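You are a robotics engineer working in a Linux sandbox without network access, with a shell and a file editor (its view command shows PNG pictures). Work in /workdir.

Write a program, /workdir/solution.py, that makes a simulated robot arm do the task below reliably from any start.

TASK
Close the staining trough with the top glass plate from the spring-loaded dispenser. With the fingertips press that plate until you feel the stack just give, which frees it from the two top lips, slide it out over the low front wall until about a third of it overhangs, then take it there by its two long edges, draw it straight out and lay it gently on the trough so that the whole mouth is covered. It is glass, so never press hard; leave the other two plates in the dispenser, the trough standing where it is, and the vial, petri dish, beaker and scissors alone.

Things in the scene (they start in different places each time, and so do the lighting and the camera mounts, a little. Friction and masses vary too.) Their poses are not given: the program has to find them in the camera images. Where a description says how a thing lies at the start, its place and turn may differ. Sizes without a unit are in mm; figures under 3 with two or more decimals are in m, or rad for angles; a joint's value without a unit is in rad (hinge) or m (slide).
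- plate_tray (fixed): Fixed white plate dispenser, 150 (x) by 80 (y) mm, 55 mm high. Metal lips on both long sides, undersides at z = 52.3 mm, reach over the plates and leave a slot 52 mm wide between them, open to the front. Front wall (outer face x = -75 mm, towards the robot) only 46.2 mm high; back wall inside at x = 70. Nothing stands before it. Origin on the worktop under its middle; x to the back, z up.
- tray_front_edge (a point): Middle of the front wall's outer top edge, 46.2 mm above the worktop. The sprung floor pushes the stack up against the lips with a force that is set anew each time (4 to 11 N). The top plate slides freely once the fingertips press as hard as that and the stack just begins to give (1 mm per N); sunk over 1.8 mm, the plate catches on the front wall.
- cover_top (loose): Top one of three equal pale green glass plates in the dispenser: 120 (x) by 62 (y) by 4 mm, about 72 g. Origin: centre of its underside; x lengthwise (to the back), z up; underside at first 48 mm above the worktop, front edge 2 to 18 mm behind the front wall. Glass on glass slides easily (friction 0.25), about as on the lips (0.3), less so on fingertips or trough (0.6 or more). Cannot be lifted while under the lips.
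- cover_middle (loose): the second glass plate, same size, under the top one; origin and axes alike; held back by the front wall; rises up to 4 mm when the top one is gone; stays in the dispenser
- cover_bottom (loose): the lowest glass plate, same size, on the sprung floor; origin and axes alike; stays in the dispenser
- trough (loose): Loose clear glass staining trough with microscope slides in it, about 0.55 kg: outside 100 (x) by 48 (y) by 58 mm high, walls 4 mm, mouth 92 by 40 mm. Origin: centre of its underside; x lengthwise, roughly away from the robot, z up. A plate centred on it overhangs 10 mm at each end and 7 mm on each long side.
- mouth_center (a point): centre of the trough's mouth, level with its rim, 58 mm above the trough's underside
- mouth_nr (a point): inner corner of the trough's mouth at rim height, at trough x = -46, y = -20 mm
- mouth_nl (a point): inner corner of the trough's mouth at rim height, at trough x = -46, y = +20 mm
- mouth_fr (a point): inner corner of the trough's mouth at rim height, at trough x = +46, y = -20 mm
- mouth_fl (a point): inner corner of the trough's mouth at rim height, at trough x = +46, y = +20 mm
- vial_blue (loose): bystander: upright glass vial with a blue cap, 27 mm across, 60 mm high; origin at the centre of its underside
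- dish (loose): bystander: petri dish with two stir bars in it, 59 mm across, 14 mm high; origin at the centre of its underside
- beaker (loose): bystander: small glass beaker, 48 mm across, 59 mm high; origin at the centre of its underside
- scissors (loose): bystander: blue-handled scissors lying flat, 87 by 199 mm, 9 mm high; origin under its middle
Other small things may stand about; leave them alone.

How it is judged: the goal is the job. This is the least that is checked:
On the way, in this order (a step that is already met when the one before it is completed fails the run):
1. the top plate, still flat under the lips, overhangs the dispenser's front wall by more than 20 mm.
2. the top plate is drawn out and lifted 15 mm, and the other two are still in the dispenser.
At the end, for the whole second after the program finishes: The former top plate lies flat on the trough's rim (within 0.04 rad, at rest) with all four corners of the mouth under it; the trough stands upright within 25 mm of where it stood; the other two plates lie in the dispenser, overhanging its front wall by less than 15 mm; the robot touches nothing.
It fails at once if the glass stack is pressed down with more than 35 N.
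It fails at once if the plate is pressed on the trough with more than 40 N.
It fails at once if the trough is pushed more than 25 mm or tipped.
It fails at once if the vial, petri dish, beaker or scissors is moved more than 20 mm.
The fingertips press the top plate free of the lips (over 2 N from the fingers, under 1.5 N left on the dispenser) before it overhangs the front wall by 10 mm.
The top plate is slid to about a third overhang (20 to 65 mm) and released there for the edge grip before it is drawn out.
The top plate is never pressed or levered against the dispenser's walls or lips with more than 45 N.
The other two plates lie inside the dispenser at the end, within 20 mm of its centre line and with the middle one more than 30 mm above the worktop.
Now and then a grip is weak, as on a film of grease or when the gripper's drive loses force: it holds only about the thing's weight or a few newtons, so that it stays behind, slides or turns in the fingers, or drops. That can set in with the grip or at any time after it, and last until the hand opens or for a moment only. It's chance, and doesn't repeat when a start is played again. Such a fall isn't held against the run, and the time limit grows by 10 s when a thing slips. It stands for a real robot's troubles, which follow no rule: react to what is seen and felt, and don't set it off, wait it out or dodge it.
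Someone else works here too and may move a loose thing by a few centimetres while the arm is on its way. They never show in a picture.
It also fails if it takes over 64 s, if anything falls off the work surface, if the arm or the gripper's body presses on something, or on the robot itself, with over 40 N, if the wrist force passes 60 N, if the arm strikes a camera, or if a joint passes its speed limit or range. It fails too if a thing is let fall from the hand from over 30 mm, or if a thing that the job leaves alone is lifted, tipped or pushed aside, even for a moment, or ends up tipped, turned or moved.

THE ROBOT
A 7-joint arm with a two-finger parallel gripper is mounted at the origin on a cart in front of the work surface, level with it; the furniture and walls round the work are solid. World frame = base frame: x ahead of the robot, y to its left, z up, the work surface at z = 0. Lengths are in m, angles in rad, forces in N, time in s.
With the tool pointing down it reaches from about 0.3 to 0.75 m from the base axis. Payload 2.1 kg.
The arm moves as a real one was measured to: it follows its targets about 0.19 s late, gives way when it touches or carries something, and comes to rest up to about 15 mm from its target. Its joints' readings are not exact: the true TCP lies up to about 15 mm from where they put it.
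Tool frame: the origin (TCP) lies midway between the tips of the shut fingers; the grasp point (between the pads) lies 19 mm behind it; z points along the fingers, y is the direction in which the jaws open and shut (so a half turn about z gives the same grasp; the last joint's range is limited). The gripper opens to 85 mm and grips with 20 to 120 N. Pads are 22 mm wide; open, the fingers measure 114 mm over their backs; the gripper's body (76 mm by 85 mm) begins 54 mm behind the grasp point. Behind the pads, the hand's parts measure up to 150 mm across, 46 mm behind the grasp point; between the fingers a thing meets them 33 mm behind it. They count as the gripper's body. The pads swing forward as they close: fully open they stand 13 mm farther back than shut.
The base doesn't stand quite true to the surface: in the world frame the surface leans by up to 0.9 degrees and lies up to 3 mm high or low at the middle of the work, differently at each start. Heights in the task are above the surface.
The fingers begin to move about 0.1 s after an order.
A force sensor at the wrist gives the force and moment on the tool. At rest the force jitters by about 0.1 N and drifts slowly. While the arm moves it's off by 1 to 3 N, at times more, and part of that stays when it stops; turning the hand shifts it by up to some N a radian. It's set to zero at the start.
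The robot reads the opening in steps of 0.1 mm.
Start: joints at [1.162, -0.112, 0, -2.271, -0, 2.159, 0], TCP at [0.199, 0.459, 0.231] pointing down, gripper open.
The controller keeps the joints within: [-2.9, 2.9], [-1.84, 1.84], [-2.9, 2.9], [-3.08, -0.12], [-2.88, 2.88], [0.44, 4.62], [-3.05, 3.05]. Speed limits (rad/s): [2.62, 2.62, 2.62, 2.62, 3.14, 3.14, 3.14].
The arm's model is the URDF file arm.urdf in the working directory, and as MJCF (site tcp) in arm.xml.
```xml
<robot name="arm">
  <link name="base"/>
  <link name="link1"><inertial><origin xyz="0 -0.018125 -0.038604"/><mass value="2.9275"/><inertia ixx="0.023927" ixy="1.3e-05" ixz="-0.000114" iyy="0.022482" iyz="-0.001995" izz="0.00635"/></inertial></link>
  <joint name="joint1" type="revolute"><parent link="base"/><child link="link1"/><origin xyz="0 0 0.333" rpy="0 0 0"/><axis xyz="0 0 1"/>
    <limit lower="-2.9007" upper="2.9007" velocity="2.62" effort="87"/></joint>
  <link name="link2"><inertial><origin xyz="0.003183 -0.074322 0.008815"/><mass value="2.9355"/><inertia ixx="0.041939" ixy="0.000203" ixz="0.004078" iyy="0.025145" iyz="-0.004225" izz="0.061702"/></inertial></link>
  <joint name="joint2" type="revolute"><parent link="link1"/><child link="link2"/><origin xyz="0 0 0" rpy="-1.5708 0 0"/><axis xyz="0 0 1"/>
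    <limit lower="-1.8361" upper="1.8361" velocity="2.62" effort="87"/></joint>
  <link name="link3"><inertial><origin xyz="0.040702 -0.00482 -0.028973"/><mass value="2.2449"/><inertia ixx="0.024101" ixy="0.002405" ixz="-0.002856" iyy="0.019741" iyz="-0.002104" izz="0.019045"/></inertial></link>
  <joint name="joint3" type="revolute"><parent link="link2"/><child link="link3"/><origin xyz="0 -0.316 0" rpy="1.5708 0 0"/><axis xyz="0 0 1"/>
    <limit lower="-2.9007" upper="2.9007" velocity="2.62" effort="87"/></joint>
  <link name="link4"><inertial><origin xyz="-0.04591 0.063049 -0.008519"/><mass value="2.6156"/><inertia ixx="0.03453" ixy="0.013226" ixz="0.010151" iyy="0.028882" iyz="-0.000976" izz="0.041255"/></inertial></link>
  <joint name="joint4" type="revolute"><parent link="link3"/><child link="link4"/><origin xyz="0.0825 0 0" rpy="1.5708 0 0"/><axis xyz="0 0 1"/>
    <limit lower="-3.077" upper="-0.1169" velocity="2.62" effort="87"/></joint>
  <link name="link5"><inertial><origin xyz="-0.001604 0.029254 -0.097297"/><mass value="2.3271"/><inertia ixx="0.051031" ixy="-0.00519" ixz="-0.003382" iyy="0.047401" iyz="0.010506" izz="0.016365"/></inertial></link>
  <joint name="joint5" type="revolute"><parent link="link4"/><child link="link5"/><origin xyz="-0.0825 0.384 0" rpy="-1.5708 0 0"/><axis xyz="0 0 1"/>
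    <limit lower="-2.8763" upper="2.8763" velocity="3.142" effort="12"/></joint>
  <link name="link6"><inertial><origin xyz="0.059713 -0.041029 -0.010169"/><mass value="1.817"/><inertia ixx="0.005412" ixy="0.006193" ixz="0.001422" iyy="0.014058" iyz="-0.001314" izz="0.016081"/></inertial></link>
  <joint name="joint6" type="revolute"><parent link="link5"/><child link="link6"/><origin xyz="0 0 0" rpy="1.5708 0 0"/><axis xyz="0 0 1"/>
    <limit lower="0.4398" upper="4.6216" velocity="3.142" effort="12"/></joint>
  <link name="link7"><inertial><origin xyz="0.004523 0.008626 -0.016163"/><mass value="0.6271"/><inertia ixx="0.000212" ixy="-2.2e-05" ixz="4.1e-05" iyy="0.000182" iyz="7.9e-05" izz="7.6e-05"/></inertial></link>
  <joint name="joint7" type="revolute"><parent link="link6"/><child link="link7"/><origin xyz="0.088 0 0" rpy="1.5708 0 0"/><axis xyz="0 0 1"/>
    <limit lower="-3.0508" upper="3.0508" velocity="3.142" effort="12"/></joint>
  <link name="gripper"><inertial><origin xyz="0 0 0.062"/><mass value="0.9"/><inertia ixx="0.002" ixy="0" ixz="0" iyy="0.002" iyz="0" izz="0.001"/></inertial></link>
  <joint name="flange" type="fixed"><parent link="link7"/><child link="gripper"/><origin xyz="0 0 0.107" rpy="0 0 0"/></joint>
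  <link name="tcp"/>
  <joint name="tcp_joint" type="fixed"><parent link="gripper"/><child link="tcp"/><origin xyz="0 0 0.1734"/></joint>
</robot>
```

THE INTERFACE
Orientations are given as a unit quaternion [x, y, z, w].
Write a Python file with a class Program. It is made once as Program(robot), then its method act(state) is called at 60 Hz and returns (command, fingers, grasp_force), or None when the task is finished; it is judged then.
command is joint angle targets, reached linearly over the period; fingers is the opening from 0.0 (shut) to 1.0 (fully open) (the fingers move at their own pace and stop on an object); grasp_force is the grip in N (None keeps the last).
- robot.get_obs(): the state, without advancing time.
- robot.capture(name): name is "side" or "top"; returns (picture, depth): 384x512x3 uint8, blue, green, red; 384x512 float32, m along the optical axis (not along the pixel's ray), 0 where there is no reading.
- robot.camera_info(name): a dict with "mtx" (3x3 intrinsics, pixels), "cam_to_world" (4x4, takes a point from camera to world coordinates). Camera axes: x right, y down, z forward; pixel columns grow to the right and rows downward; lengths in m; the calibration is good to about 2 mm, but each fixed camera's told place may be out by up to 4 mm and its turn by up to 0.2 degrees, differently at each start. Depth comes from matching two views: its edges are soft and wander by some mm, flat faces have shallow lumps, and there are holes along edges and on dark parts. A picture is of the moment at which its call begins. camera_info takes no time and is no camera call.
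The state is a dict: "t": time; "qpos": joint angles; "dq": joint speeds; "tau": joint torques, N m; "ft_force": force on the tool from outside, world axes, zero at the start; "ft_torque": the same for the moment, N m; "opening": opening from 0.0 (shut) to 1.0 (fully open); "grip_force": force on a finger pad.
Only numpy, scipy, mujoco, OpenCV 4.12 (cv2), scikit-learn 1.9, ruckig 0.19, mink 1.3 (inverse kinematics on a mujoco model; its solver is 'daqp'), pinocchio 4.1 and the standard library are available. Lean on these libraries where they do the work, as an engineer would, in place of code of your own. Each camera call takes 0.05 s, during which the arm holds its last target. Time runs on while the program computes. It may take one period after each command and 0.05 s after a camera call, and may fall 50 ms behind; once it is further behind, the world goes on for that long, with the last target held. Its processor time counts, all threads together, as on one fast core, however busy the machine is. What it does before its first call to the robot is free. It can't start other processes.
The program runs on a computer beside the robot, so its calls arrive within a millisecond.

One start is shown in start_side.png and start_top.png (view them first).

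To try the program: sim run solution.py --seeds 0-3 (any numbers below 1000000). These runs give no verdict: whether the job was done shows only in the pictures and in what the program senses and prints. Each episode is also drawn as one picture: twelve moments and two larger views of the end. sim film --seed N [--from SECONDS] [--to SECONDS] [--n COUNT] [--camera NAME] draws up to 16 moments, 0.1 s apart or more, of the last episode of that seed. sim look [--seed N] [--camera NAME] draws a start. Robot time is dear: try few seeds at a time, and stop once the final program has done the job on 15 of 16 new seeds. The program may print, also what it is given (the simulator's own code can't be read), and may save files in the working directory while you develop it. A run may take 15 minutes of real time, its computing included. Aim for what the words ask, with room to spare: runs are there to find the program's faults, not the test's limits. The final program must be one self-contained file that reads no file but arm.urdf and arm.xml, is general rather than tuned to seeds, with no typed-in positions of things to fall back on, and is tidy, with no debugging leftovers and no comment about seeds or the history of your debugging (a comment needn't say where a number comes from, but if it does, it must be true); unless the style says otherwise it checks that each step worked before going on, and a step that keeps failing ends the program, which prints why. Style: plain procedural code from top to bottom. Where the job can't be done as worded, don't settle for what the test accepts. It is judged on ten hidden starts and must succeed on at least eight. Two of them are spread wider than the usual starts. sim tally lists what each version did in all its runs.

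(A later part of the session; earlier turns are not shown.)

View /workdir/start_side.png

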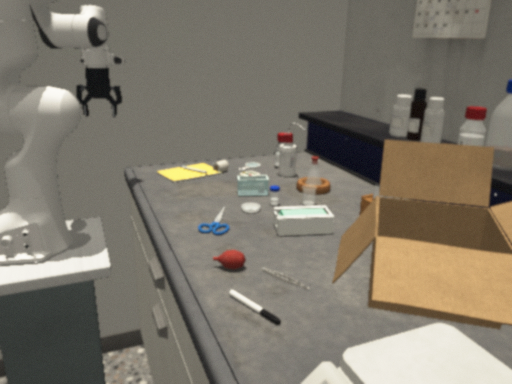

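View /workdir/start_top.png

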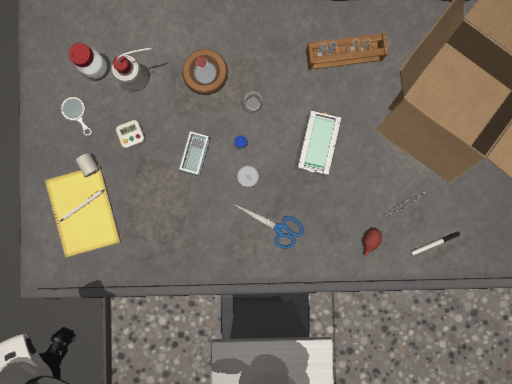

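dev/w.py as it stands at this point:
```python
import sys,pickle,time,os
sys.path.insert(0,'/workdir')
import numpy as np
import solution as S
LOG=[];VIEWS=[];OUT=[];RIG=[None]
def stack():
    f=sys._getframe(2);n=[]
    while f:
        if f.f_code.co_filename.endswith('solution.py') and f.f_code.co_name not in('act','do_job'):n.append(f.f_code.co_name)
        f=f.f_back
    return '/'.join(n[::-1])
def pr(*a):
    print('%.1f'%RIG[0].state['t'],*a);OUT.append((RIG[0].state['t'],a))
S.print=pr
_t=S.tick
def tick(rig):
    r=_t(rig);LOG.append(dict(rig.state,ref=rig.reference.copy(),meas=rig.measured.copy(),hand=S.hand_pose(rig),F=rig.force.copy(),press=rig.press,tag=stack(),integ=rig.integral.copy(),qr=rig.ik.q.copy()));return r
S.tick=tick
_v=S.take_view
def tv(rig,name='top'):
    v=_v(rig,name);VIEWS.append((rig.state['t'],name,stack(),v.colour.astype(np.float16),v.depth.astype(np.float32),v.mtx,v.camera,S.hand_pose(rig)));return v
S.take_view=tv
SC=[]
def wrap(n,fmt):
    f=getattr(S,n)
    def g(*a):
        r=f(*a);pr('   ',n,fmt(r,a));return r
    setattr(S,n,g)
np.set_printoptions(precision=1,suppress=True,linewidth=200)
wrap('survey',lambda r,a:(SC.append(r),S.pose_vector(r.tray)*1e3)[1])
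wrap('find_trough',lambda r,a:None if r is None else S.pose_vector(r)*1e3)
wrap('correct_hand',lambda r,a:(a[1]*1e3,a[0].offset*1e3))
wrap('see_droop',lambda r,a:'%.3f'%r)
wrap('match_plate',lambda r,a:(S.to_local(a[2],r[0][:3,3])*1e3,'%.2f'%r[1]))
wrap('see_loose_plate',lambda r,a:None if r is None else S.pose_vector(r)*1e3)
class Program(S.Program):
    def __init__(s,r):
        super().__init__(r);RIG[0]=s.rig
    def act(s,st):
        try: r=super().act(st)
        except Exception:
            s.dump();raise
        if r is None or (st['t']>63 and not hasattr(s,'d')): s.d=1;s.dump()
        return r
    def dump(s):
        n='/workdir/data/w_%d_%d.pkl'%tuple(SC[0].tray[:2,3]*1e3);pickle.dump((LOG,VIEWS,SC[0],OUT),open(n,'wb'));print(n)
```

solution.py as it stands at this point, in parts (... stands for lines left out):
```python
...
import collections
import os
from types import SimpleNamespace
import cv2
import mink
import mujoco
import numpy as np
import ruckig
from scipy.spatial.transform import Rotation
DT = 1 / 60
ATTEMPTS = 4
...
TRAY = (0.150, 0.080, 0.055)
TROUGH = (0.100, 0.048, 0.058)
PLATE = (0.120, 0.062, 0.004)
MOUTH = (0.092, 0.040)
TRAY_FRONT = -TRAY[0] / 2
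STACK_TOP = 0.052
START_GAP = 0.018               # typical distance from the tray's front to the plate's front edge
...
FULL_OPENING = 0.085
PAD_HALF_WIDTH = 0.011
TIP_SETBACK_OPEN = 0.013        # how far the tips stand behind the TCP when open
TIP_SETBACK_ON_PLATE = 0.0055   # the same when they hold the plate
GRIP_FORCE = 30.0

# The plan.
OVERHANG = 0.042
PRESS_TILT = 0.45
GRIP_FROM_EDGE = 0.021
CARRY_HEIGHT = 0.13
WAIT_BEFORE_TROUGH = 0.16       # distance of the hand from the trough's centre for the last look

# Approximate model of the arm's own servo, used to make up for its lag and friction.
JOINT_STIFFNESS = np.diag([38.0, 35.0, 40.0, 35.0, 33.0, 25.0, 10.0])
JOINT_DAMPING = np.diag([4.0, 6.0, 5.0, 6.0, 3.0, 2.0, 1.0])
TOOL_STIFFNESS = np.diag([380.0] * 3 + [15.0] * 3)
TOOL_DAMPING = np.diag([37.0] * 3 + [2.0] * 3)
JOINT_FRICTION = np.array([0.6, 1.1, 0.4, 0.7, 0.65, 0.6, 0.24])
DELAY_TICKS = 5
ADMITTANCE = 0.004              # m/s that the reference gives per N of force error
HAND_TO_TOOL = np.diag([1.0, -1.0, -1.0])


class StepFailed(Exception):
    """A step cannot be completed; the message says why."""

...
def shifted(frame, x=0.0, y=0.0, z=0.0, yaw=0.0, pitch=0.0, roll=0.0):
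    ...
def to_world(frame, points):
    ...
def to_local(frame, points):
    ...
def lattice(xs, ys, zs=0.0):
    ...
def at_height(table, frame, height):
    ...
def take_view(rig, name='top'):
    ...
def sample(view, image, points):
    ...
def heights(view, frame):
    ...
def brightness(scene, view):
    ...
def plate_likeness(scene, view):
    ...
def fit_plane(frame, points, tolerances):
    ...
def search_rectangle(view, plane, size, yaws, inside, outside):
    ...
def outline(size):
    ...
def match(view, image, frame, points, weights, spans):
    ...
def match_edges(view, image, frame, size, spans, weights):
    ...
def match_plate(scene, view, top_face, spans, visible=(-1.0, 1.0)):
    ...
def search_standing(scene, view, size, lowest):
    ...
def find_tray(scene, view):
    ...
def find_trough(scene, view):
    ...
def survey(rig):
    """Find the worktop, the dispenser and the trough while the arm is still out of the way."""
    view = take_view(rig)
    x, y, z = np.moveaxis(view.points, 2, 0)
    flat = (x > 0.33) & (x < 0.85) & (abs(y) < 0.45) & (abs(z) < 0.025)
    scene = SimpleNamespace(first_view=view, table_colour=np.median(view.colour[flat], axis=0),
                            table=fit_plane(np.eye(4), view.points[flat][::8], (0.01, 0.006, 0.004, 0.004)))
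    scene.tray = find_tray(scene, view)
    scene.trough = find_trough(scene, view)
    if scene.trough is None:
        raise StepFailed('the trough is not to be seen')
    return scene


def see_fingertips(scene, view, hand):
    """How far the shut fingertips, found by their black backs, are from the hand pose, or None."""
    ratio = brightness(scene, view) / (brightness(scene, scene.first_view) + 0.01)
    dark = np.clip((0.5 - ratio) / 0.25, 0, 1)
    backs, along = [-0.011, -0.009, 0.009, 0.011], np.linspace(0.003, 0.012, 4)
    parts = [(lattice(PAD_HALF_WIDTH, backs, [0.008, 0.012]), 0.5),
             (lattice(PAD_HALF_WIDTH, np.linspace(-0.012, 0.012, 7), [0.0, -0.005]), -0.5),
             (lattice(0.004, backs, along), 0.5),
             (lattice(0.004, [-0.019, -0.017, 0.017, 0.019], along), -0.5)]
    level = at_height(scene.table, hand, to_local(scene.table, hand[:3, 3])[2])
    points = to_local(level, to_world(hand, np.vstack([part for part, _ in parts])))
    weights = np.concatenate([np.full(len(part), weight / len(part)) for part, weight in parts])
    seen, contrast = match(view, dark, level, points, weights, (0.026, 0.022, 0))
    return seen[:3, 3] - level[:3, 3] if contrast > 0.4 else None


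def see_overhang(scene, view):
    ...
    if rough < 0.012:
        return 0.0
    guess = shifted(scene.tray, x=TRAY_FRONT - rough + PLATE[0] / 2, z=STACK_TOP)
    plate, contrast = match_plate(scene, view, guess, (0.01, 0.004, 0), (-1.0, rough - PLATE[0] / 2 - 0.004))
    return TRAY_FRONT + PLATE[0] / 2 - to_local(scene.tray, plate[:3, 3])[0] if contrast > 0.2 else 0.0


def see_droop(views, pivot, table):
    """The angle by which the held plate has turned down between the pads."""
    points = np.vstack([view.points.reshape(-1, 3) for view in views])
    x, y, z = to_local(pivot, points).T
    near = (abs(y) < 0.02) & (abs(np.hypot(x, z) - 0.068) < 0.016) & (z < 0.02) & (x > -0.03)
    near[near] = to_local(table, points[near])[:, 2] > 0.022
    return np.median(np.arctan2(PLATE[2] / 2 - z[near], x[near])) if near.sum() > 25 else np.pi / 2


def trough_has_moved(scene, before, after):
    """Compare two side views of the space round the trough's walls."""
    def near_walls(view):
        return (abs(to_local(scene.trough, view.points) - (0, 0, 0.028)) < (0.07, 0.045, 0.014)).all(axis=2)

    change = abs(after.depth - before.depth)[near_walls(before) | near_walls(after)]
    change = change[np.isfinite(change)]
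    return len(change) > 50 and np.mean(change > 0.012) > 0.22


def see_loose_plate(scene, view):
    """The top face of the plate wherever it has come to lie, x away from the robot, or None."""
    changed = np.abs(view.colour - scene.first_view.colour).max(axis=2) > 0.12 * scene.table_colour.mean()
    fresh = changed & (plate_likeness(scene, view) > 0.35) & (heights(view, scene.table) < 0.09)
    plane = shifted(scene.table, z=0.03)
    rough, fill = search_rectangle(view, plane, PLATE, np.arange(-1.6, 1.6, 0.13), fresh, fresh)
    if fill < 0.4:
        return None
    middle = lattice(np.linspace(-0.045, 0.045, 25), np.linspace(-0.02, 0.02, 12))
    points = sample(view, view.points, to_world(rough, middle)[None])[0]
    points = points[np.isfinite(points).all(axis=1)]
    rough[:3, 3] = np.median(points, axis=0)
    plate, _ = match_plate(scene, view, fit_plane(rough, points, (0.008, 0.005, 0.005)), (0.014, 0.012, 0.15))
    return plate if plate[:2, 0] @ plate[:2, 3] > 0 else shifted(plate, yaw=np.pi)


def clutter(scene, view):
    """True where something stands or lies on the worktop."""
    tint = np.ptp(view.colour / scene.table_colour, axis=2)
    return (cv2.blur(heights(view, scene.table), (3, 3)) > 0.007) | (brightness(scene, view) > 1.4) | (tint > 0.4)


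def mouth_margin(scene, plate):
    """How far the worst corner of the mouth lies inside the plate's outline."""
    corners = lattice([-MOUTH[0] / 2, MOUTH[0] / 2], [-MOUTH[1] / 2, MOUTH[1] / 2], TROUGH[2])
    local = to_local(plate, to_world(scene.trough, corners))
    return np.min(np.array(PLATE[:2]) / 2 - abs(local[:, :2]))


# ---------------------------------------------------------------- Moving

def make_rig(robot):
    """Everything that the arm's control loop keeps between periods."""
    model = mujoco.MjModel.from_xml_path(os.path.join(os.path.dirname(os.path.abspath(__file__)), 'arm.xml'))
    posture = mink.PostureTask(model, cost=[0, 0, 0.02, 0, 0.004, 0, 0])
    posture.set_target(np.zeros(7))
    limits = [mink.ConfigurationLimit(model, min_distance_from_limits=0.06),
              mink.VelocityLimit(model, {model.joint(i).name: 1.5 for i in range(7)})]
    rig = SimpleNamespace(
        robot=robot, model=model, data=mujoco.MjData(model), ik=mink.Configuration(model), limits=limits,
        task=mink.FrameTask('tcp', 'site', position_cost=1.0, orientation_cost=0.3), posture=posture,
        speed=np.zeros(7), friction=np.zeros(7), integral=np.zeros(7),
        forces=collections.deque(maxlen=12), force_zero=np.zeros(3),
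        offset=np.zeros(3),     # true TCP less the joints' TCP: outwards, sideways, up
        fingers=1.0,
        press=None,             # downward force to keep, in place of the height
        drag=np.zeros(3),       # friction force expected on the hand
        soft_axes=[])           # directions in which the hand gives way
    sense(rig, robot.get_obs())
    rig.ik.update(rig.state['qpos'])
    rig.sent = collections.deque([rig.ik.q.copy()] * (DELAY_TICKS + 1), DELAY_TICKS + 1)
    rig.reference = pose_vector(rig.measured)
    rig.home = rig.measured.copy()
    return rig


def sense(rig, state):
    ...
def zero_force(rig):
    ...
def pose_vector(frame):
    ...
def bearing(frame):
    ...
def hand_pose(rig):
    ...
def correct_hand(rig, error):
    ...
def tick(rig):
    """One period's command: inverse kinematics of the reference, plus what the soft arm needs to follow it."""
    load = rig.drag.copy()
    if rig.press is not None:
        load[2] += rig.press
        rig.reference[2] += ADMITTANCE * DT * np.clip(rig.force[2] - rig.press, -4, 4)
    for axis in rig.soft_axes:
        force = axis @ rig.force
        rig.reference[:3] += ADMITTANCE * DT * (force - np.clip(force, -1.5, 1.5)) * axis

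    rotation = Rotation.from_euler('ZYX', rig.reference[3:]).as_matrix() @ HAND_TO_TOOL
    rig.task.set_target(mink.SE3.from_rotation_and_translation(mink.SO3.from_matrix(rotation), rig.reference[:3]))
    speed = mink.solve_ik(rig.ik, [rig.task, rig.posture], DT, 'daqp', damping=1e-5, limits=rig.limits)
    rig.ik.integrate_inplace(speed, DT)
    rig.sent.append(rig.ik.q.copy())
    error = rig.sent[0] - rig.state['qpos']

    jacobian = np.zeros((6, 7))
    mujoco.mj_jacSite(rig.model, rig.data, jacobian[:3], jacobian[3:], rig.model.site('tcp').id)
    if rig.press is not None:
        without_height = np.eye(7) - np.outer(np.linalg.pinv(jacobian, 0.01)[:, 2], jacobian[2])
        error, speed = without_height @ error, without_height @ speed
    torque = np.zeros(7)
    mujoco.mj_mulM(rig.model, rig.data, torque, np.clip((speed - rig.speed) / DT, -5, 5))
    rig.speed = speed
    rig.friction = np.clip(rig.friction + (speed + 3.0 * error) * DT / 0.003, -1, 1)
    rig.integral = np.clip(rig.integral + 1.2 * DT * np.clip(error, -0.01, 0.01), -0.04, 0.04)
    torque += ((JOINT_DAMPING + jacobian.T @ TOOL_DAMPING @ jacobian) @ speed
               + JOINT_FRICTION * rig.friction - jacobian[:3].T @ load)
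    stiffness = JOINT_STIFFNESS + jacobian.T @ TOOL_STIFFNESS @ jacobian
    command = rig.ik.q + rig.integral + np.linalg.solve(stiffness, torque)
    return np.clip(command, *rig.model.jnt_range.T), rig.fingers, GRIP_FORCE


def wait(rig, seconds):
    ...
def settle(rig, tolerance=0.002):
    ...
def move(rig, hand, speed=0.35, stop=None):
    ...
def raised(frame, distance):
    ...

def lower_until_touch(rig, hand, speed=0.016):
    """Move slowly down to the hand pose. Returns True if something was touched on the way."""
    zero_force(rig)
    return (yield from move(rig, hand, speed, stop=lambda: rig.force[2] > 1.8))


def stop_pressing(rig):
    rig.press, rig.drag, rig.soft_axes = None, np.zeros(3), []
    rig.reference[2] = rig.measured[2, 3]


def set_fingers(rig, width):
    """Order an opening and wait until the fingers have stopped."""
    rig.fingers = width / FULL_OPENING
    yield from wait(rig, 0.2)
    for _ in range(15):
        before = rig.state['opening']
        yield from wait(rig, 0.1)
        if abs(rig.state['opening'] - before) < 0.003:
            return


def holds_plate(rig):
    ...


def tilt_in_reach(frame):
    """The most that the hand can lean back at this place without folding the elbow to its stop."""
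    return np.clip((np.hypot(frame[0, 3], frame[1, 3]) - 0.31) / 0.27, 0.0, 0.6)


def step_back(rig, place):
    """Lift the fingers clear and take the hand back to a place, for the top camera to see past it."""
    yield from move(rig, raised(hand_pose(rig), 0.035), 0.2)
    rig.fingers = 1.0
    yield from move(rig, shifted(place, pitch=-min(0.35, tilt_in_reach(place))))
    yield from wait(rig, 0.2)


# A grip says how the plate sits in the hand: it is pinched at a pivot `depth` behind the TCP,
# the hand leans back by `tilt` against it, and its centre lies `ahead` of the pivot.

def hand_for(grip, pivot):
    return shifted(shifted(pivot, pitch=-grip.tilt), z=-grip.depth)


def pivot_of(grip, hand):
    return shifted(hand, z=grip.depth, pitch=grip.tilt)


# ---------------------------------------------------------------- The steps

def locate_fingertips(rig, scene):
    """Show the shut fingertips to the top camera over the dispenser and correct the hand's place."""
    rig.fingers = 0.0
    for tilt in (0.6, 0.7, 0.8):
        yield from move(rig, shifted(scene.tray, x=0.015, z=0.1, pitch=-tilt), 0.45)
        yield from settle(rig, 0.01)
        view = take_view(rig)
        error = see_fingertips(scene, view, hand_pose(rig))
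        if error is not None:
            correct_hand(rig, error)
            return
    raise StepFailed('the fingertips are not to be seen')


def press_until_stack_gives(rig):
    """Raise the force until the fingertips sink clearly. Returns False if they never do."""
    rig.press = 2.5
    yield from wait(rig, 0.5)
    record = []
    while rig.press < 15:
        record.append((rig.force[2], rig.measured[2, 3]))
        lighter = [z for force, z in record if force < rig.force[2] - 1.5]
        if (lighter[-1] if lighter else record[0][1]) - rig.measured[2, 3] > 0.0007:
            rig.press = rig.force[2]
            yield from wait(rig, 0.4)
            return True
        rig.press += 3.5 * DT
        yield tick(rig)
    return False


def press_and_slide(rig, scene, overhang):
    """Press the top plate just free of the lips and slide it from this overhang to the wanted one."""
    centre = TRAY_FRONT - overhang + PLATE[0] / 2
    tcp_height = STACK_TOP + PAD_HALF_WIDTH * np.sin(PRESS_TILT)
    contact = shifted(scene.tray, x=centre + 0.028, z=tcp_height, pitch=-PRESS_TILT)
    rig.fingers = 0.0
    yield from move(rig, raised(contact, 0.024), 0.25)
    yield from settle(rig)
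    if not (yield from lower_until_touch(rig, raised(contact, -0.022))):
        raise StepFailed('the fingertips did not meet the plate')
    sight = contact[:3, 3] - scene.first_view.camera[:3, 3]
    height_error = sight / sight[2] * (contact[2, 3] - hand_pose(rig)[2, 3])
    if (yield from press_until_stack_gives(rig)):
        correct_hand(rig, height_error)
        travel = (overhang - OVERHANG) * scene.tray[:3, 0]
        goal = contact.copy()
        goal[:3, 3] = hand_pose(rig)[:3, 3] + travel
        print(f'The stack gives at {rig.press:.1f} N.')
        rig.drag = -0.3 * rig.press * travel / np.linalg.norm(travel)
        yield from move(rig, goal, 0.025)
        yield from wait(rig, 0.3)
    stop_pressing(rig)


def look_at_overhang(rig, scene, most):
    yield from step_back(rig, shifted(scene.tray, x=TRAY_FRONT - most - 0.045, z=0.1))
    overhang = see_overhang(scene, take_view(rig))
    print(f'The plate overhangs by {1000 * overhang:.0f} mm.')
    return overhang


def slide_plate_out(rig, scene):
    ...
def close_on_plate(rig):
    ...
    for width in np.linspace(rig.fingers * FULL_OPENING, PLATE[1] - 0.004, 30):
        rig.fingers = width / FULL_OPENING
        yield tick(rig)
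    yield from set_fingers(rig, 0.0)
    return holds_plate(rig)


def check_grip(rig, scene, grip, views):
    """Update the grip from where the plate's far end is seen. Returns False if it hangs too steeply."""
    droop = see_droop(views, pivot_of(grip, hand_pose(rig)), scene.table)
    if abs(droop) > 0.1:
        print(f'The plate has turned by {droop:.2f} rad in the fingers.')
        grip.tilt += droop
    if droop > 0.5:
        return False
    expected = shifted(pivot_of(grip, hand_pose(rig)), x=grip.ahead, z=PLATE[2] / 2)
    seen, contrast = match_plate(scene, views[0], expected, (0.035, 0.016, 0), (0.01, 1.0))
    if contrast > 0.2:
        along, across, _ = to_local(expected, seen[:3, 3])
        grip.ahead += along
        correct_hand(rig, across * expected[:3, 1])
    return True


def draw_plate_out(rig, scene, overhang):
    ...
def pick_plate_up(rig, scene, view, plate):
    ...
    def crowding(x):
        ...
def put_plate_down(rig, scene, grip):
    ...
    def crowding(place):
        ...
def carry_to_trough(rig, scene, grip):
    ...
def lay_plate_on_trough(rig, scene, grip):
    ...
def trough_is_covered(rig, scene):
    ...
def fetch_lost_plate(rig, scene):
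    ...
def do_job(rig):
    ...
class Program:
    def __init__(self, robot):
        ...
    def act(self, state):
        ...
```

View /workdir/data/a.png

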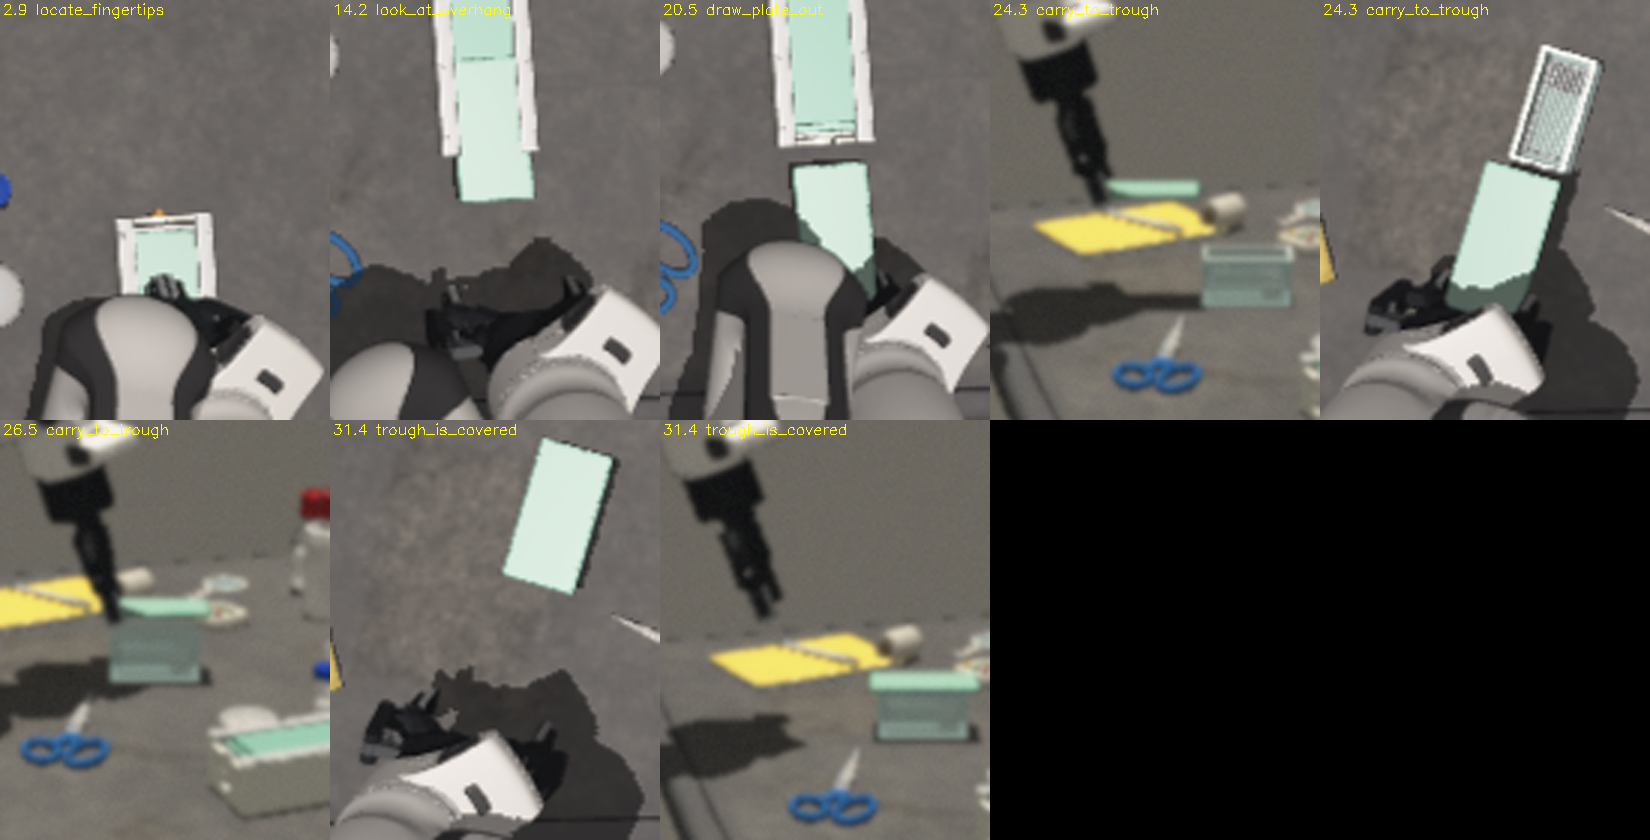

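```bash
cd /workdir; cat > dev/t3.py <<'E'
import sys,pickle,glob;sys.path.insert(0,'.')
from solution import *
np.set_printoptions(precision=2,suppress=True,linewidth=220)
def mk(v):
    t,name,tag,col,depth,mtx,camera,hand=v
    rows, columns = np.indices(depth.shape)
    rays = np.dstack([(columns - mtx[0, 2]) / mtx[0, 0], (rows - mtx[1, 2]) / mtx[1, 1],np.ones(depth.shape)])
    return SimpleNamespace(colour=col.astype(np.float32),depth=depth,mtx=mtx,camera=camera,points=to_world(camera, rays * depth[..., None]),hand=hand,t=t,tag=tag,name=name)
if __name__=='__main__':
  for fn in sys.argv[1:]:
    LOG,VIEWS,sc,OUT=pickle.load(open(fn,'rb'))
    L=[l for l in LOG if l['tag'].endswith('stack_gives')][::8]
    print(np.array([l['F'][2] for l in L]));print(np.array([l['meas'][2,3]-L[0]['meas'][2,3] for l in L])*1e3)
    V=[mk(v) for v in VIEWS]
    for v in V:
        if v.tag in('draw_plate_out','carry_to_trough'):
            pv=pivot_of(SimpleNamespace(tilt=.32,depth=.018),v.hand);x,y,z=to_local(pv,v.points.reshape(-1,3)).T
            print(v.t,v.name,see_droop([v],pv,sc.table),np.array([np.median(z[(abs(y)<.02)&(abs(x-a)<.005)&(abs(z)<.02)])*1e3 for a in np.arange(.02,.1,.01)]))
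E
python dev/t3.py data/w_*.pkl 2>&1 | grep -v -i warn
```

```text
[3.56 3.55 3.   3.47 3.99 4.42 4.9  5.37 5.9  6.35 6.9  7.41 7.88 8.16 8.71 9.24 9.54 9.68]
[ 0.    0.02  0.04  0.   -0.03 -0.07 -0.11 -0.15 -0.2  -0.3  -0.43 -0.54 -0.65 -0.77 -0.9  -1.04 -1.17 -1.39]
20.5083 top -0.010404991536949867 [14.8   6.71  4.01  3.69  3.15  2.85  1.84  2.18]
24.2583 side 0.13725762169056194 [ -7.32  -8.79 -10.27  -8.15  -8.37  -7.84  -5.9   -5.83]
24.2583 top 0.0625418308662494 [-0.17  0.02 -0.94 -1.92 -2.03 -2.05 -2.81 -1.96]
26.4667 side 0.5167328091046784 [-8.3  -6.21 -5.49 -3.59 -2.   -2.16 -2.41 -5.43]
[ 3.73  3.01  2.86  3.45  4.02  4.76  5.29  5.75  6.18  6.67  7.08  7.57  7.98  8.33  8.54  9.03  9.11  9.98 10.18 10.48 10.51 10.66 10.91 10.94]
[ 0.    0.04  0.03 -0.01 -0.06 -0.09 -0.13 -0.17 -0.23 -0.33 -0.43 -0.55 -0.63 -0.73 -0.8  -0.94 -1.   -1.12 -1.23 -1.31 -1.33 -1.37 -1.43 -1.57]
21.45 top -0.019324353633003354 [3.53 4.01 4.04 4.61 3.83 2.9  2.64 3.7 ]
24.1167 side 0.04861290534334621 [-3.53 -3.88 -3.3  -2.67 -2.09 -1.31 -0.53 -1.64]
24.1167 top 0.017928779632080897 [-1.5  -1.4  -1.09 -0.31  0.32  1.    1.24  1.37]
26.4667 side 0.6776160261998161 [-4.   -4.1  -4.49 -5.32 -4.95 -5.11 -5.39 -6.64]
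```

```bash
cd /workdir; cat > dev/ex3.py <<'E'
import sys;sys.path.insert(0,'/workdir')
import solution as S
from solution import *
np.set_printoptions(precision=2,suppress=True,linewidth=220)
def job(rig):
    scene=survey(rig);yield from locate_fingertips(rig,scene)
    for x,g in [(.031,30),(.031,60),(.012,30),(-.008,30),(-.025,30)]:
        S.GRIP_FORCE=g
        c=shifted(scene.tray,x=x,z=.057,pitch=-.45)
        yield from move(rig,raised(c,.012),.2);yield from settle(rig);yield from lower_until_touch(rig,raised(c,-.02))
        rig.press=2.5;yield from wait(rig,.5);r=[]
        while rig.press<13.5:
            rig.press+=3.5*DT;r.append((rig.force[2],rig.measured[2,3]));yield tick(rig)
        r=np.array(r);r=r[np.argsort(r[:,0])];print(x,g,(np.interp(np.arange(4,13,.5),r[:,0],r[:,1])-r[0,1])*1e3)
        stop_pressing(rig);yield from move(rig,raised(hand_pose(rig),.012),.1)
class Program(S.Program):
    def __init__(s,r):
        super().__init__(r);s.steps=job(s.rig)
E
sim run dev/ex3.py --seeds 3
```

```text
seed 3: ran (35.95 s, 0.22 s of it while the program computed)
  peaks (forces smoothed over 0.04 s; joint_speed as a share of its limit): {'wrist_N': 14.64, 'joint_speed': 0.67}
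  printed:
    0.031 30 [-0.08 -0.12 -0.16 -0.2  -0.26 -0.38 -0.51 -0.62 -0.74 -0.87 -1.   -1.11 -1.51 -2.04 -2.72 -3.34 -3.34 -3.34]
    0.031 60 [-0.1  -0.13 -0.16 -0.2  -0.26 -0.37 -0.48 -0.6  -0.7  -0.85 -0.92 -0.97 -1.21 -1.63 -2.08 -2.45 -2.45 -2.45]
    0.012 30 [-0.1  -0.14 -0.17 -0.19 -0.23 -0.25 -0.28 -0.31 -0.36 -0.43 -0.5  -0.59 -0.8  -1.05 -1.53 -1.87 -2.27 -2.65]
    -0.008 30 [-0.09 -0.12 -0.15 -0.18 -0.2  -0.22 -0.25 -0.27 -0.3  -0.32 -0.36 -0.42 -0.75 -1.3  -1.72 -2.25 -3.   -3.37]
    -0.025 30 [-0.11 -0.14 -0.17 -0.2  -0.23 -0.26 -0.3  -0.36 -0.43 -0.5  -0.66 -0.8  -0.92 -1.2  -1.62 -2.26 -2.84 -3.14]
seed 3 drawn, picture: /workdir/pics/film_13_3.png
1 run
```

```bash
cd /workdir; python - <<'E'
s=open('solution.py').read()
def rep(a,b):
    global s
    assert s.count(a)==1,a
    s=s.replace(a,b)
def between(a,b,new):
    global s
    i=s.index(a);j=s.index(b,i);s=s[:i]+new+s[j:]
rep("ADMITTANCE = 0.004 ","ADMITTANCE = 0.006 ")
rep("PRESS_TILT = 0.45\n","PRESS_TILT = 0.45\nPRESS_AT = 0.006                # near the tray's middle, where the stack sinks without rocking\n")
rep("np.linspace(0.003, 0.012, 4)","np.linspace(0.007, 0.016, 4)")
rep("backs, [0.008, 0.012])","backs, [0.012, 0.016])")
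rep("7), [0.0, -0.005])","7), [0.004, -0.001])")
rep("    return seen[:3, 3] - level[:3, 3] if contrast > 0.4 else None",
"""    hidden = sample(view, heights(view, seen), to_world(seen, points)[None]).max() > 0.08
    return seen[:3, 3] - level[:3, 3] if contrast > 0.5 and not hidden else None""")
between("def see_droop(","def trough_has_moved",'''def see_droop(scene, views, pivot):
    """The angle by which the held plate has turned down between the pads, from the first view that shows it."""
    for view in views:
        points = view.points.reshape(-1, 3)
        x, y, z = to_local(pivot, points).T
        near = (abs(y) < 0.026) & (abs(np.hypot(x, z) - 0.068) < 0.016) & (z < 0.02) & (x > -0.03)
        near[near] = to_local(scene.table, points[near])[:, 2] > 0.022
        if near.sum() > 40:
            return np.median(np.arctan2(PLATE[2] / 2 - z[near], x[near]))
    return np.pi / 2


''')
between("def trough_has_moved","def see_loose_plate",'''def trough_has_moved(rig, scene):
    """Compare the space round the trough's walls with the side view taken when it was last found."""
    def near_walls(view):
        return (abs(to_local(scene.trough, view.points) - (0, 0, 0.028)) < (0.07, 0.045, 0.014)).all(axis=2)

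    before, after = scene.side_view, take_view(rig, 'side')
    change = abs(after.depth - before.depth)[near_walls(before) | near_walls(after)]
    change = change[np.isfinite(change)]
    return len(change) > 50 and np.mean(change > 0.012) > 0.22


''')
rep("    scene = SimpleNamespace(first_view=view, table_colour=np.median(view.colour[flat], axis=0),\n",
    "    scene = SimpleNamespace(first_view=view, side_view=take_view(rig, 'side'),\n                            table_colour=np.median(view.colour[flat], axis=0),\n")
between("def mouth_margin","# ---------------------------------------------------------------- Moving",'''def trough_is_covered(rig, scene, view):
    """Whether the plate lies level on the rim with the whole mouth under it."""
    expected = shifted(scene.trough, z=TROUGH[2] + PLATE[2])
    plate, contrast = match_plate(scene, view, expected, (0.02, 0.016, 0.15))
    ends = lattice(np.r_[-0.045:-0.02:6j, 0.02:0.045:6j], np.linspace(-0.018, 0.018, 8)).reshape(2, -1, 3)
    level = abs(np.median(sample(view, heights(view, plate), to_world(plate, ends)), axis=1)).max() < 0.008
    if contrast < 0.25 or not level or trough_has_moved(rig, scene):
        return False
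    corners = lattice([-MOUTH[0] / 2, MOUTH[0] / 2], [-MOUTH[1] / 2, MOUTH[1] / 2], TROUGH[2])
    margin = np.min(np.array(PLATE[:2]) / 2 - abs(to_local(plate, to_world(scene.trough, corners))[:, :2]))
    print(f'The plate lies on the trough with {1000 * margin:.0f} mm to spare round the mouth.')
    return margin > 0.003


''')
rep("        drag=np.zeros(3),       # friction force expected on the hand\n","        firm_axis=None,         # direction in which the hand pulls against friction\n        drag=np.zeros(3),       # that friction, smoothed\n")
rep("    load = rig.drag.copy()\n","""    drag = 0.0 if rig.firm_axis is None else 0.8 * np.clip(rig.firm_axis @ rig.force, -8, 8) * rig.firm_axis
    rig.drag = rig.drag + (drag - rig.drag) * DT / 0.2
    load = rig.drag.copy()
""")
between("def stop_pressing","def set_fingers",'''def stop_feeling(rig):
    """Return to plain position control."""
    if rig.press is not None:
        rig.reference[2] = rig.measured[2, 3]
    rig.press, rig.firm_axis, rig.soft_axes = None, None, []


''')
between("def step_back","# A grip says",'''def step_back(rig, place):
    """Lift the fingers clear and take the hand back to a place, for the top camera to see past it."""
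    yield from move(rig, raised(hand_pose(rig), 0.035), 0.2)
    rig.fingers = 1.0
    yield from move(rig, shifted(place, pitch=-min(0.35, tilt_in_reach(place))))
    yield from wait(rig, 0.2)


''')
between("def locate_fingertips","def press_until_stack_gives",'''def locate_fingertips(rig, scene):
    """Show the shut fingertips to the top camera over the dispenser and correct the hand's place."""
    rig.fingers = 0.0
    above = shifted(scene.tray, x=PRESS_AT, z=0.1)
    above[:3, :3] = bearing(above).as_matrix()
    for tilt in (0.6, 0.7, 0.8):
        yield from move(rig, shifted(above, pitch=-tilt), 0.45)
        yield from settle(rig, 0.006)
        error = see_fingertips(scene, take_view(rig), hand_pose(rig))
        if error is not None:
            correct_hand(rig, error)
            return
    raise StepFailed('the fingertips are not to be seen')


''')
rep("rig.measured[2, 3] > 0.0007","rig.measured[2, 3] > 0.0008")
rep("    centre = TRAY_FRONT - overhang + PLATE[0] / 2\n","    back_edge = TRAY_FRONT - overhang + PLATE[0]\n")
rep("x=centre + 0.028, z=tcp_height","x=min(PRESS_AT, back_edge - 0.015), z=tcp_height")
between("        travel = (overhang - OVERHANG)","def look_at_overhang",'''        print(f'The stack gives at {rig.press:.1f} N.')
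        goal = contact.copy()
        goal[:3, 3] = hand_pose(rig)[:3, 3] + (overhang - OVERHANG) * scene.tray[:3, 0]
        rig.firm_axis = scene.tray[:3, 0]
        yield from move(rig, goal, 0.025)
        yield from wait(rig, 0.3)
    stop_feeling(rig)


''')
between("def check_grip","class Program",'''def check_far_end(rig, scene, grip, view):
    """Correct the grip and the hand's place from where the held plate's far end is seen."""
    expected = shifted(pivot_of(grip, hand_pose(rig)), x=grip.ahead, z=PLATE[2] / 2)
    seen, contrast = match_plate(scene, view, expected, (0.035, 0.016, 0), (0.01, 1.0))
    if contrast > 0.3:
        along, across, _ = to_local(expected, seen[:3, 3])
        grip.ahead += along
        correct_hand(rig, across * expected[:3, 1])


def draw_plate_out(rig, scene, overhang):
    """Take the overhanging end by its long edges and draw the plate clear. Returns the grip, or None."""
    from_edge = min(GRIP_FROM_EDGE, overhang - GRIP_FROM_WALL)
    height = STACK_TOP - PLATE[2] / 2
    start = shifted(scene.tray, x=TRAY_FRONT - overhang + from_edge, z=height)
    end = shifted(scene.tray, x=TRAY_FRONT - 0.016 - PLATE[0] + from_edge, z=height)
    tilt = min(0.32, tilt_in_reach(end), tilt_in_reach(shifted(scene.trough, x=-WAIT_BEFORE_TROUGH)))
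    grip = SimpleNamespace(tilt=tilt, depth=0.018, ahead=PLATE[0] / 2 - from_edge, end_in_view=True)

    yield from move(rig, raised(hand_for(grip, start), 0.027), 0.25)
    yield from settle(rig)
    zero_force(rig)
    if (yield from move(rig, hand_for(grip, start), 0.04, stop=lambda: rig.force[2] > 4)):
        return None
    yield from settle(rig)
    if not (yield from close_on_plate(rig)):
        return None
    correct_hand(rig, to_local(pivot_of(grip, hand_pose(rig)), start[:3, 3])[1] * start[:3, 1])

    rig.firm_axis = scene.tray[:3, 0]
    for _ in range(ATTEMPTS):
        yield from move(rig, hand_for(grip, end), 0.045, stop=lambda: not holds_plate(rig))
        yield from wait(rig, 0.3)
        if not holds_plate(rig):
            break
        check_far_end(rig, scene, grip, take_view(rig))
        far_end = to_world(pivot_of(grip, hand_pose(rig)), (grip.ahead + PLATE[0] / 2, 0, 0))
        gap = TRAY_FRONT - to_local(scene.tray, far_end)[0]
        if gap > 0.006:
            return grip
        end = shifted(end, x=gap - 0.018)
    return None


def take_plate(rig, scene, overhang):
    """Draw the plate out, gripping anew if it stays behind. Returns the grip, or None if it has fallen."""
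    for _ in range(ATTEMPTS):
        grip = yield from draw_plate_out(rig, scene, overhang)
        stop_feeling(rig)
        if grip is not None:
            return grip
        print('The plate did not come with the fingers.')
        yield from set_fingers(rig, FULL_OPENING)
        overhang = yield from look_at_overhang(rig, scene, PLATE[0])
        if not 0.025 < overhang < 0.112:
            return None
    raise StepFailed('the plate cannot be drawn out of the dispenser')


def pick_plate_up(rig, scene, view):
    """Find the loose plate and take it by its long edges where the fingers have room. Returns the grip, or None."""
    plate = see_loose_plate(scene, view)
    if plate is None:
        raise StepFailed('the plate is lost and not to be seen')
    busy = clutter(scene, view)

    def crowding(x):
        under_fingers = lattice(np.linspace(x - 0.015, x + 0.015, 9), [-0.055, -0.048, -0.041, 0.041, 0.048, 0.055])
        return sample(view, busy, to_world(plate, under_fingers)[None]).mean() + 2 * abs(x)

    along = min(np.linspace(-0.036, 0.036, 7), key=crowding)
    grip = SimpleNamespace(tilt=0.0, depth=TIP_SETBACK_ON_PLATE + 0.006, ahead=-along, end_in_view=False)
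    pivot = shifted(plate, x=along, z=-PLATE[2] / 2)
    hand = hand_for(grip, pivot)
    yield from move(rig, raised(hand, CARRY_HEIGHT - hand[2, 3]), 0.45)
    yield from move(rig, shifted(hand, z=0.018), 0.2)
    yield from settle(rig)
    on_table = to_local(scene.table, pivot[:3, 3])[2] < 0.012
    if (yield from lower_until_touch(rig, shifted(hand, z=-0.022 if on_table else 0.0), 0.02)):
        swing = TIP_SETBACK_OPEN - TIP_SETBACK_ON_PLATE
        yield from move(rig, shifted(hand_pose(rig), z=swing - 0.001), 0.05)
        grip.depth = TIP_SETBACK_ON_PLATE + PLATE[2] / 2
    yield from settle(rig)
    held = yield from close_on_plate(rig)
    stop_feeling(rig)
    return grip if held else None


def put_plate_down(rig, scene, grip, droop):
    """Stand a hanging plate's low end on a free spot, draw the hand back until it lies, and let go."""
    busy = clutter(scene, scene.first_view)
    area = lattice(np.linspace(-0.14, 0.03, 35), np.linspace(-0.07, 0.07, 29))

    def crowding(place):
        points = to_world(place, area)
        on_trough = (abs(to_local(scene.trough, points)[:, :2]) < (0.06, 0.034)).all(axis=1)
        taken = sample(scene.first_view, busy, points[None]).mean() + on_trough.mean()
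        return taken + 0.02 * np.linalg.norm(place[:3, 3] - rig.measured[:3, 3])

    spot = min((shifted(shifted(scene.table, yaw=turn), x=distance)
                for turn in np.arange(-0.6, 0.7, 0.05) for distance in np.arange(0.5, 0.7, 0.03)), key=crowding)
    length = grip.ahead + PLATE[0] / 2
    standing = shifted(spot, x=-length * np.cos(droop))
    yield from move(rig, hand_for(grip, shifted(standing, z=CARRY_HEIGHT)), 0.25)
    yield from settle(rig, 0.004)
    yield from lower_until_touch(rig, hand_for(grip, standing), 0.035)
    lying = hand_for(grip, shifted(spot, x=-length))
    rig.press = 6.0
    yield from move(rig, lying, 0.035)
    stop_feeling(rig)
    yield from move(rig, lying, 0.03, stop=lambda: rig.force[2] > 9)
    yield from move(rig, raised(hand_pose(rig), 0.002), 0.05)
    yield from set_fingers(rig, FULL_OPENING)


def wait_before_trough(rig, scene, grip):
    """Carry the plate to just before the trough and look at both. Returns False if the plate has left the hand."""
    for distance in (WAIT_BEFORE_TROUGH, WAIT_BEFORE_TROUGH + 0.03):
        rise = CARRY_HEIGHT - 0.02 - pivot_of(grip, hand_pose(rig))[2, 3]
        yield from move(rig, raised(hand_pose(rig), max(0.0, rise)), 0.25)
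        if not holds_plate(rig):
            return False
        waiting = shifted(scene.trough, x=-distance, z=CARRY_HEIGHT)
        grip.waiting_tilt = min(grip.tilt, tilt_in_reach(waiting))
        yield from move(rig, hand_for(grip, shifted(waiting, pitch=grip.tilt - grip.waiting_tilt)), 0.3)
        yield from settle(rig, 0.005)
        view, side_view = take_view(rig), take_view(rig, 'side')
        trough = find_trough(scene, view)
        if trough is not None:
            scene.trough, scene.side_view = trough, side_view
            break
    else:
        raise StepFailed('the trough is no longer to be seen')
    if not holds_plate(rig):
        return False
    if grip.end_in_view:
        droop = see_droop(scene, [view, side_view], pivot_of(grip, hand_pose(rig)))
        if abs(droop) > 0.15:
            print(f'The plate has turned by {droop:.2f} rad in the fingers.')
            if grip.tilt + droop > tilt_in_reach(shifted(trough, x=-grip.ahead)):
                yield from put_plate_down(rig, scene, grip, droop)
                return False
            grip.tilt += droop
        check_far_end(rig, scene, grip, view)
    return True


def lay_plate_on_trough(rig, scene, grip):
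    """Lower the plate until it rests on the rim, and let go. Returns False if the plate is lost on the way."""
    for _ in range(ATTEMPTS):
        if not (yield from wait_before_trough(rig, scene, grip)):
            return False
        resting = hand_for(grip, shifted(scene.trough, x=-grip.ahead, z=TROUGH[2] + PLATE[2] / 2))
        yield from move(rig, raised(resting, 0.048), 0.25)
        yield from move(rig, raised(resting, 0.024), 0.1)
        yield from settle(rig)
        if trough_has_moved(rig, scene) and holds_plate(rig):
            print('The trough has been moved.')
            continue

        def height():
            return hand_pose(rig)[2, 3] - resting[2, 3]

        def landed():
            # Well above the rim only a drooping end can touch; a little more force swings it level.
            return rig.force[2] > (1.8 if height() < 0.006 else 7.0) or not holds_plate(rig)

        zero_force(rig)
        touched = yield from move(rig, raised(resting, -0.02), 0.015, stop=landed)
        if not holds_plate(rig):
            return False
        if not touched or height() > 0.011:
            print('The plate does not come to rest on the rim.')
            continue
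        rig.press = 3.5
        yield from wait(rig, 0.5)
        rig.press = 1.0
        yield from wait(rig, 0.3)
        stop_feeling(rig)
        yield from set_fingers(rig, 0.08)
        return True
    raise StepFailed('the plate cannot be brought to rest on the trough')


def go_out_of_view(rig):
    yield from move(rig, raised(hand_pose(rig), max(0.0, CARRY_HEIGHT - rig.measured[2, 3])), 0.3)
    rig.fingers = 1.0
    yield from move(rig, rig.home, 0.45)


def do_job(rig):
    scene = survey(rig)
    yield from locate_fingertips(rig, scene)
    overhang = yield from slide_plate_out(rig, scene)
    grip = yield from take_plate(rig, scene, overhang)
    for _ in range(ATTEMPTS):
        if grip is not None and (yield from lay_plate_on_trough(rig, scene, grip)):
            yield from step_back(rig, shifted(scene.trough, x=-WAIT_BEFORE_TROUGH, z=CARRY_HEIGHT))
            if trough_is_covered(rig, scene, take_view(rig)):
                return
        print('Looking for the plate.')
        yield from go_out_of_view(rig)
        view = take_view(rig)
        if trough_is_covered(rig, scene, view):
            return
        grip = yield from pick_plate_up(rig, scene, view)
    raise StepFailed('the plate cannot be laid over the mouth of the trough')


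''')
rep("GRIP_FROM_EDGE = 0.021\n","GRIP_FROM_EDGE = 0.021\nGRIP_FROM_WALL = 0.022\n")
rep("""        grip.waiting_tilt = min(grip.tilt, tilt_in_reach(waiting))
        yield from move(rig, hand_for(grip, shifted(waiting, pitch=grip.tilt - grip.waiting_tilt)), 0.3)
""","""        waiting = shifted(waiting, pitch=max(0.0, grip.tilt - tilt_in_reach(waiting)))
        yield from move(rig, hand_for(grip, waiting), 0.3)
""")
open('solution.py','w').write(s)
w=open('dev/w.py').read()
w=w.replace("wrap('see_droop'","wrap('trough_has_moved',lambda r,a:r)\n_m=S.match\ndef mt(*a):\n    r=_m(*a)\n    if sys._getframe(1).f_code.co_name in('see_fingertips','find_trough'):pr('      contrast %.2f'%r[1])\n    return r\nS.match=mt\nwrap('see_droop'")
open('dev/w.py','w').write(w)
E
time sim run dev/w.py --seeds 1,2,4,5
```

```text
seed 1: ran (33.01 s, 0.59 s of it while the program computed)
  peaks (forces smoothed over 0.04 s; joint_speed as a share of its limit): {'wrist_N': 9.01, 'joint_speed': 0.62}
  printed:
    0.0       contrast 0.78
    0.0     find_trough [ 559.5  313.6   -2.7 -175.    13.8   -1.3]
    0.0     survey [625.6 -65.   -4.  269.   13.    4.7]
    2.6       contrast 0.89
    2.6     correct_hand (array([-13.3,  10.6,   0.2]), array([-14.4,   9.1,   0.2]))
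    9.0     correct_hand (array([ 0.5, -0.5, -7.4]), array([-13.8,   8.6,  -7.2]))
    9.0 The stack gives at 8.4 N.
    13.8     match_plate (array([ 2. , -3.1,  0. ]), '0.88')
    13.8 The plate overhangs by 44 mm.
    17.3     correct_hand (array([-0.2,  0.6,  0. ]), array([-14. ,   9.2,  -7.2]))
    20.0     match_plate (array([-1.7, -2.8, -0. ]), '0.92')
    20.0     correct_hand (array([ 0.7, -2.7, -0. ]), array([-12.6,   6.8,  -7.2]))
    23.9       contrast 0.78
    23.9     find_trough [ 559.5  313.6   -2.7 -175.    13.8   -1.3]
    23.9     see_droop 0.010
    23.9     match_plate (array([-0.8,  5.2, -0. ]), '0.76')
    23.9     correct_hand (array([1. , 5.1, 0. ]), array([-8.6, 10.2, -7.2]))
    26.4     trough_has_moved False
    31.3     match_plate (array([0.3, 1.2, 0. ]), '0.91')
    31.3     trough_has_moved False
    31.3 The plate lies on the trough with 8 mm to spare round the mouth.
    /workdir/data/w_625_-64.pkl
seed 2: ran (32.17 s, 0.83 s of it while the program computed)
  peaks (forces smoothed over 0.04 s; joint_speed as a share of its limit): {'wrist_N': 9.45, 'joint_speed': 0.6}
  printed:
    0.0       contrast 0.76
    0.0     find_trough [ 547.5 -218.5   -0.8 -410.     1.3   12.9]
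    0.0     survey [ 587.6  190.1    4.4 -246.    -0.8   12.9]
    2.4       contrast 0.87
    2.4     correct_hand (array([-7.9,  3.2,  0. ]), array([-6.6,  5.5,  0. ]))
    9.2     correct_hand (array([-0. , -0. ,  0.1]), array([-6.6,  5.5,  0.1]))
    9.2 The stack gives at 8.2 N.
    13.9     match_plate (array([ 1.5,  0.5, -0. ]), '0.91')
    13.9 The plate overhangs by 40 mm.
    17.5     correct_hand (array([-0.1, -0.3, -0. ]), array([-6.8,  5.2,  0.1]))
    20.2     match_plate (array([0.8, 1.5, 0. ]), '0.85')
    20.2     correct_hand (array([0.4, 1.5, 0. ]), array([-5.7,  6.3,  0.1]))
    23.2       contrast 0.76
    23.2     find_trough [ 547.5 -218.5   -0.8 -410.     1.3   12.9]
    23.2     see_droop 0.050
    23.2     match_plate (array([-5.2,  0.8,  0. ]), '0.65')
    23.2     correct_hand (array([0.3, 0.7, 0. ]), array([-5.7,  7.1,  0.1]))
    25.5     trough_has_moved False
    30.4     match_plate (array([ 1.5,  1.5, -0. ]), '0.79')
    30.4     trough_has_moved False
    30.4 The plate lies on the trough with 9 mm to spare round the mouth.
    /workdir/data/w_587_190.pkl
seed 4: ran (32.05 s, 1.02 s of it while the program computed)
  peaks (forces smoothed over 0.04 s; joint_speed as a share of its limit): {'wrist_N': 10.43, 'joint_speed': 0.58}
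  printed:
    0.0       contrast 0.56
    0.0     find_trough [ 582.  -163.2   -4.7 -454.     9.5   -7. ]
    0.0     survey [ 625.9  259.9   -6.1 -254.    10.7   -4.9]
    2.5       contrast 0.79
    2.5     correct_hand (array([-15.3,   0.5,   0.2]), array([-14. ,   6.3,   0.2]))
    9.1     correct_hand (array([  0.9,   2.1, -12.4]), array([-12.4,   7.9, -12.2]))
    9.1 The stack gives at 9.4 N.
    13.8     match_plate (array([1.5, 3.1, 0. ]), '0.73')
    13.8 The plate overhangs by 34 mm.
    17.2     correct_hand (array([-0.2, -0.6,  0. ]), array([-12.8,   7.5, -12.2]))
    20.0     match_plate (array([0. , 3.2, 0. ]), '0.74')
    20.0     correct_hand (array([ 0.8,  3.1, -0. ]), array([-10.4,   9.6, -12.2]))
    23.1       contrast 0.53
    23.1     find_trough [ 582.2 -163.    -4.7 -450.     9.6   -6.9]
    23.1     see_droop 0.010
    23.1     match_plate (array([-3.5, -6.9, -0. ]), '0.60')
    23.1     correct_hand (array([-3. , -6.2,  0.1]), array([-11.8,   2.8, -12.2]))
    25.4     trough_has_moved False
    30.3     match_plate (array([2. , 0.8, 0. ]), '0.71')
    30.3     trough_has_moved False
    30.3 The plate lies on the trough with 10 mm to spare round the mouth.
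    /workdir/data/w_625_259.pkl
seed 5: ran (31.94 s, 0.96 s of it while the program computed)
  peaks (forces smoothed over 0.04 s; joint_speed as a share of its limit): {'wrist_N': 7.52, 'joint_speed': 0.66}
  printed:
    0.0       contrast 0.66
    0.0     find_trough [ 533.7  328.     4.  -479.     6.5   10.9]
    0.0     survey [ 612.7 -130.7   -1.8 -131.     2.4   12.5]
    3.1       contrast 0.91
    3.1     correct_hand (array([-10.9,   7.9,   0.1]), array([-12.4,   5.4,   0.1]))
    8.8     correct_hand (array([ 0.3, -0.4, -3.6]), array([-12. ,   5.1,  -3.5]))
    8.8 The stack gives at 6.9 N.
    13.7     match_plate (array([-0.8, -2. , -0. ]), '0.69')
    13.7 The plate overhangs by 41 mm.
    17.0     correct_hand (array([0. , 0.3, 0. ]), array([-12. ,   5.3,  -3.5]))
    19.8     match_plate (array([-1.1, -0. ,  0. ]), '0.75')
    19.8     correct_hand (array([-0., -0., -0.]), array([-12. ,   5.3,  -3.5]))
    23.2       contrast 0.68
    23.2     find_trough [ 533.7  328.     4.  -479.     6.5   10.9]
    23.2     see_droop 0.120
    23.2     match_plate (array([-2.3,  6.3,  0. ]), '0.51')
    23.2     correct_hand (array([2.9, 5.6, 0.1]), array([-6. ,  7.3, -3.4]))
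    25.4     trough_has_moved False
    30.2     match_plate (array([ 1.2, -0.5, -0. ]), '0.68')
    30.2     trough_has_moved False
    30.2 The plate lies on the trough with 10 mm to spare round the mouth.
    /workdir/data/w_612_-130.pkl
seed 1 drawn, picture: /workdir/pics/film_17_1.png
seed 2 drawn, picture: /workdir/pics/film_17_2.png
seed 4 drawn, picture: /workdir/pics/film_17_4.png
seed 5 drawn, picture: /workdir/pics/film_17_5.png
4 run

real	1m33.878s
user	0m0.041s
sys	0m0.014s
```

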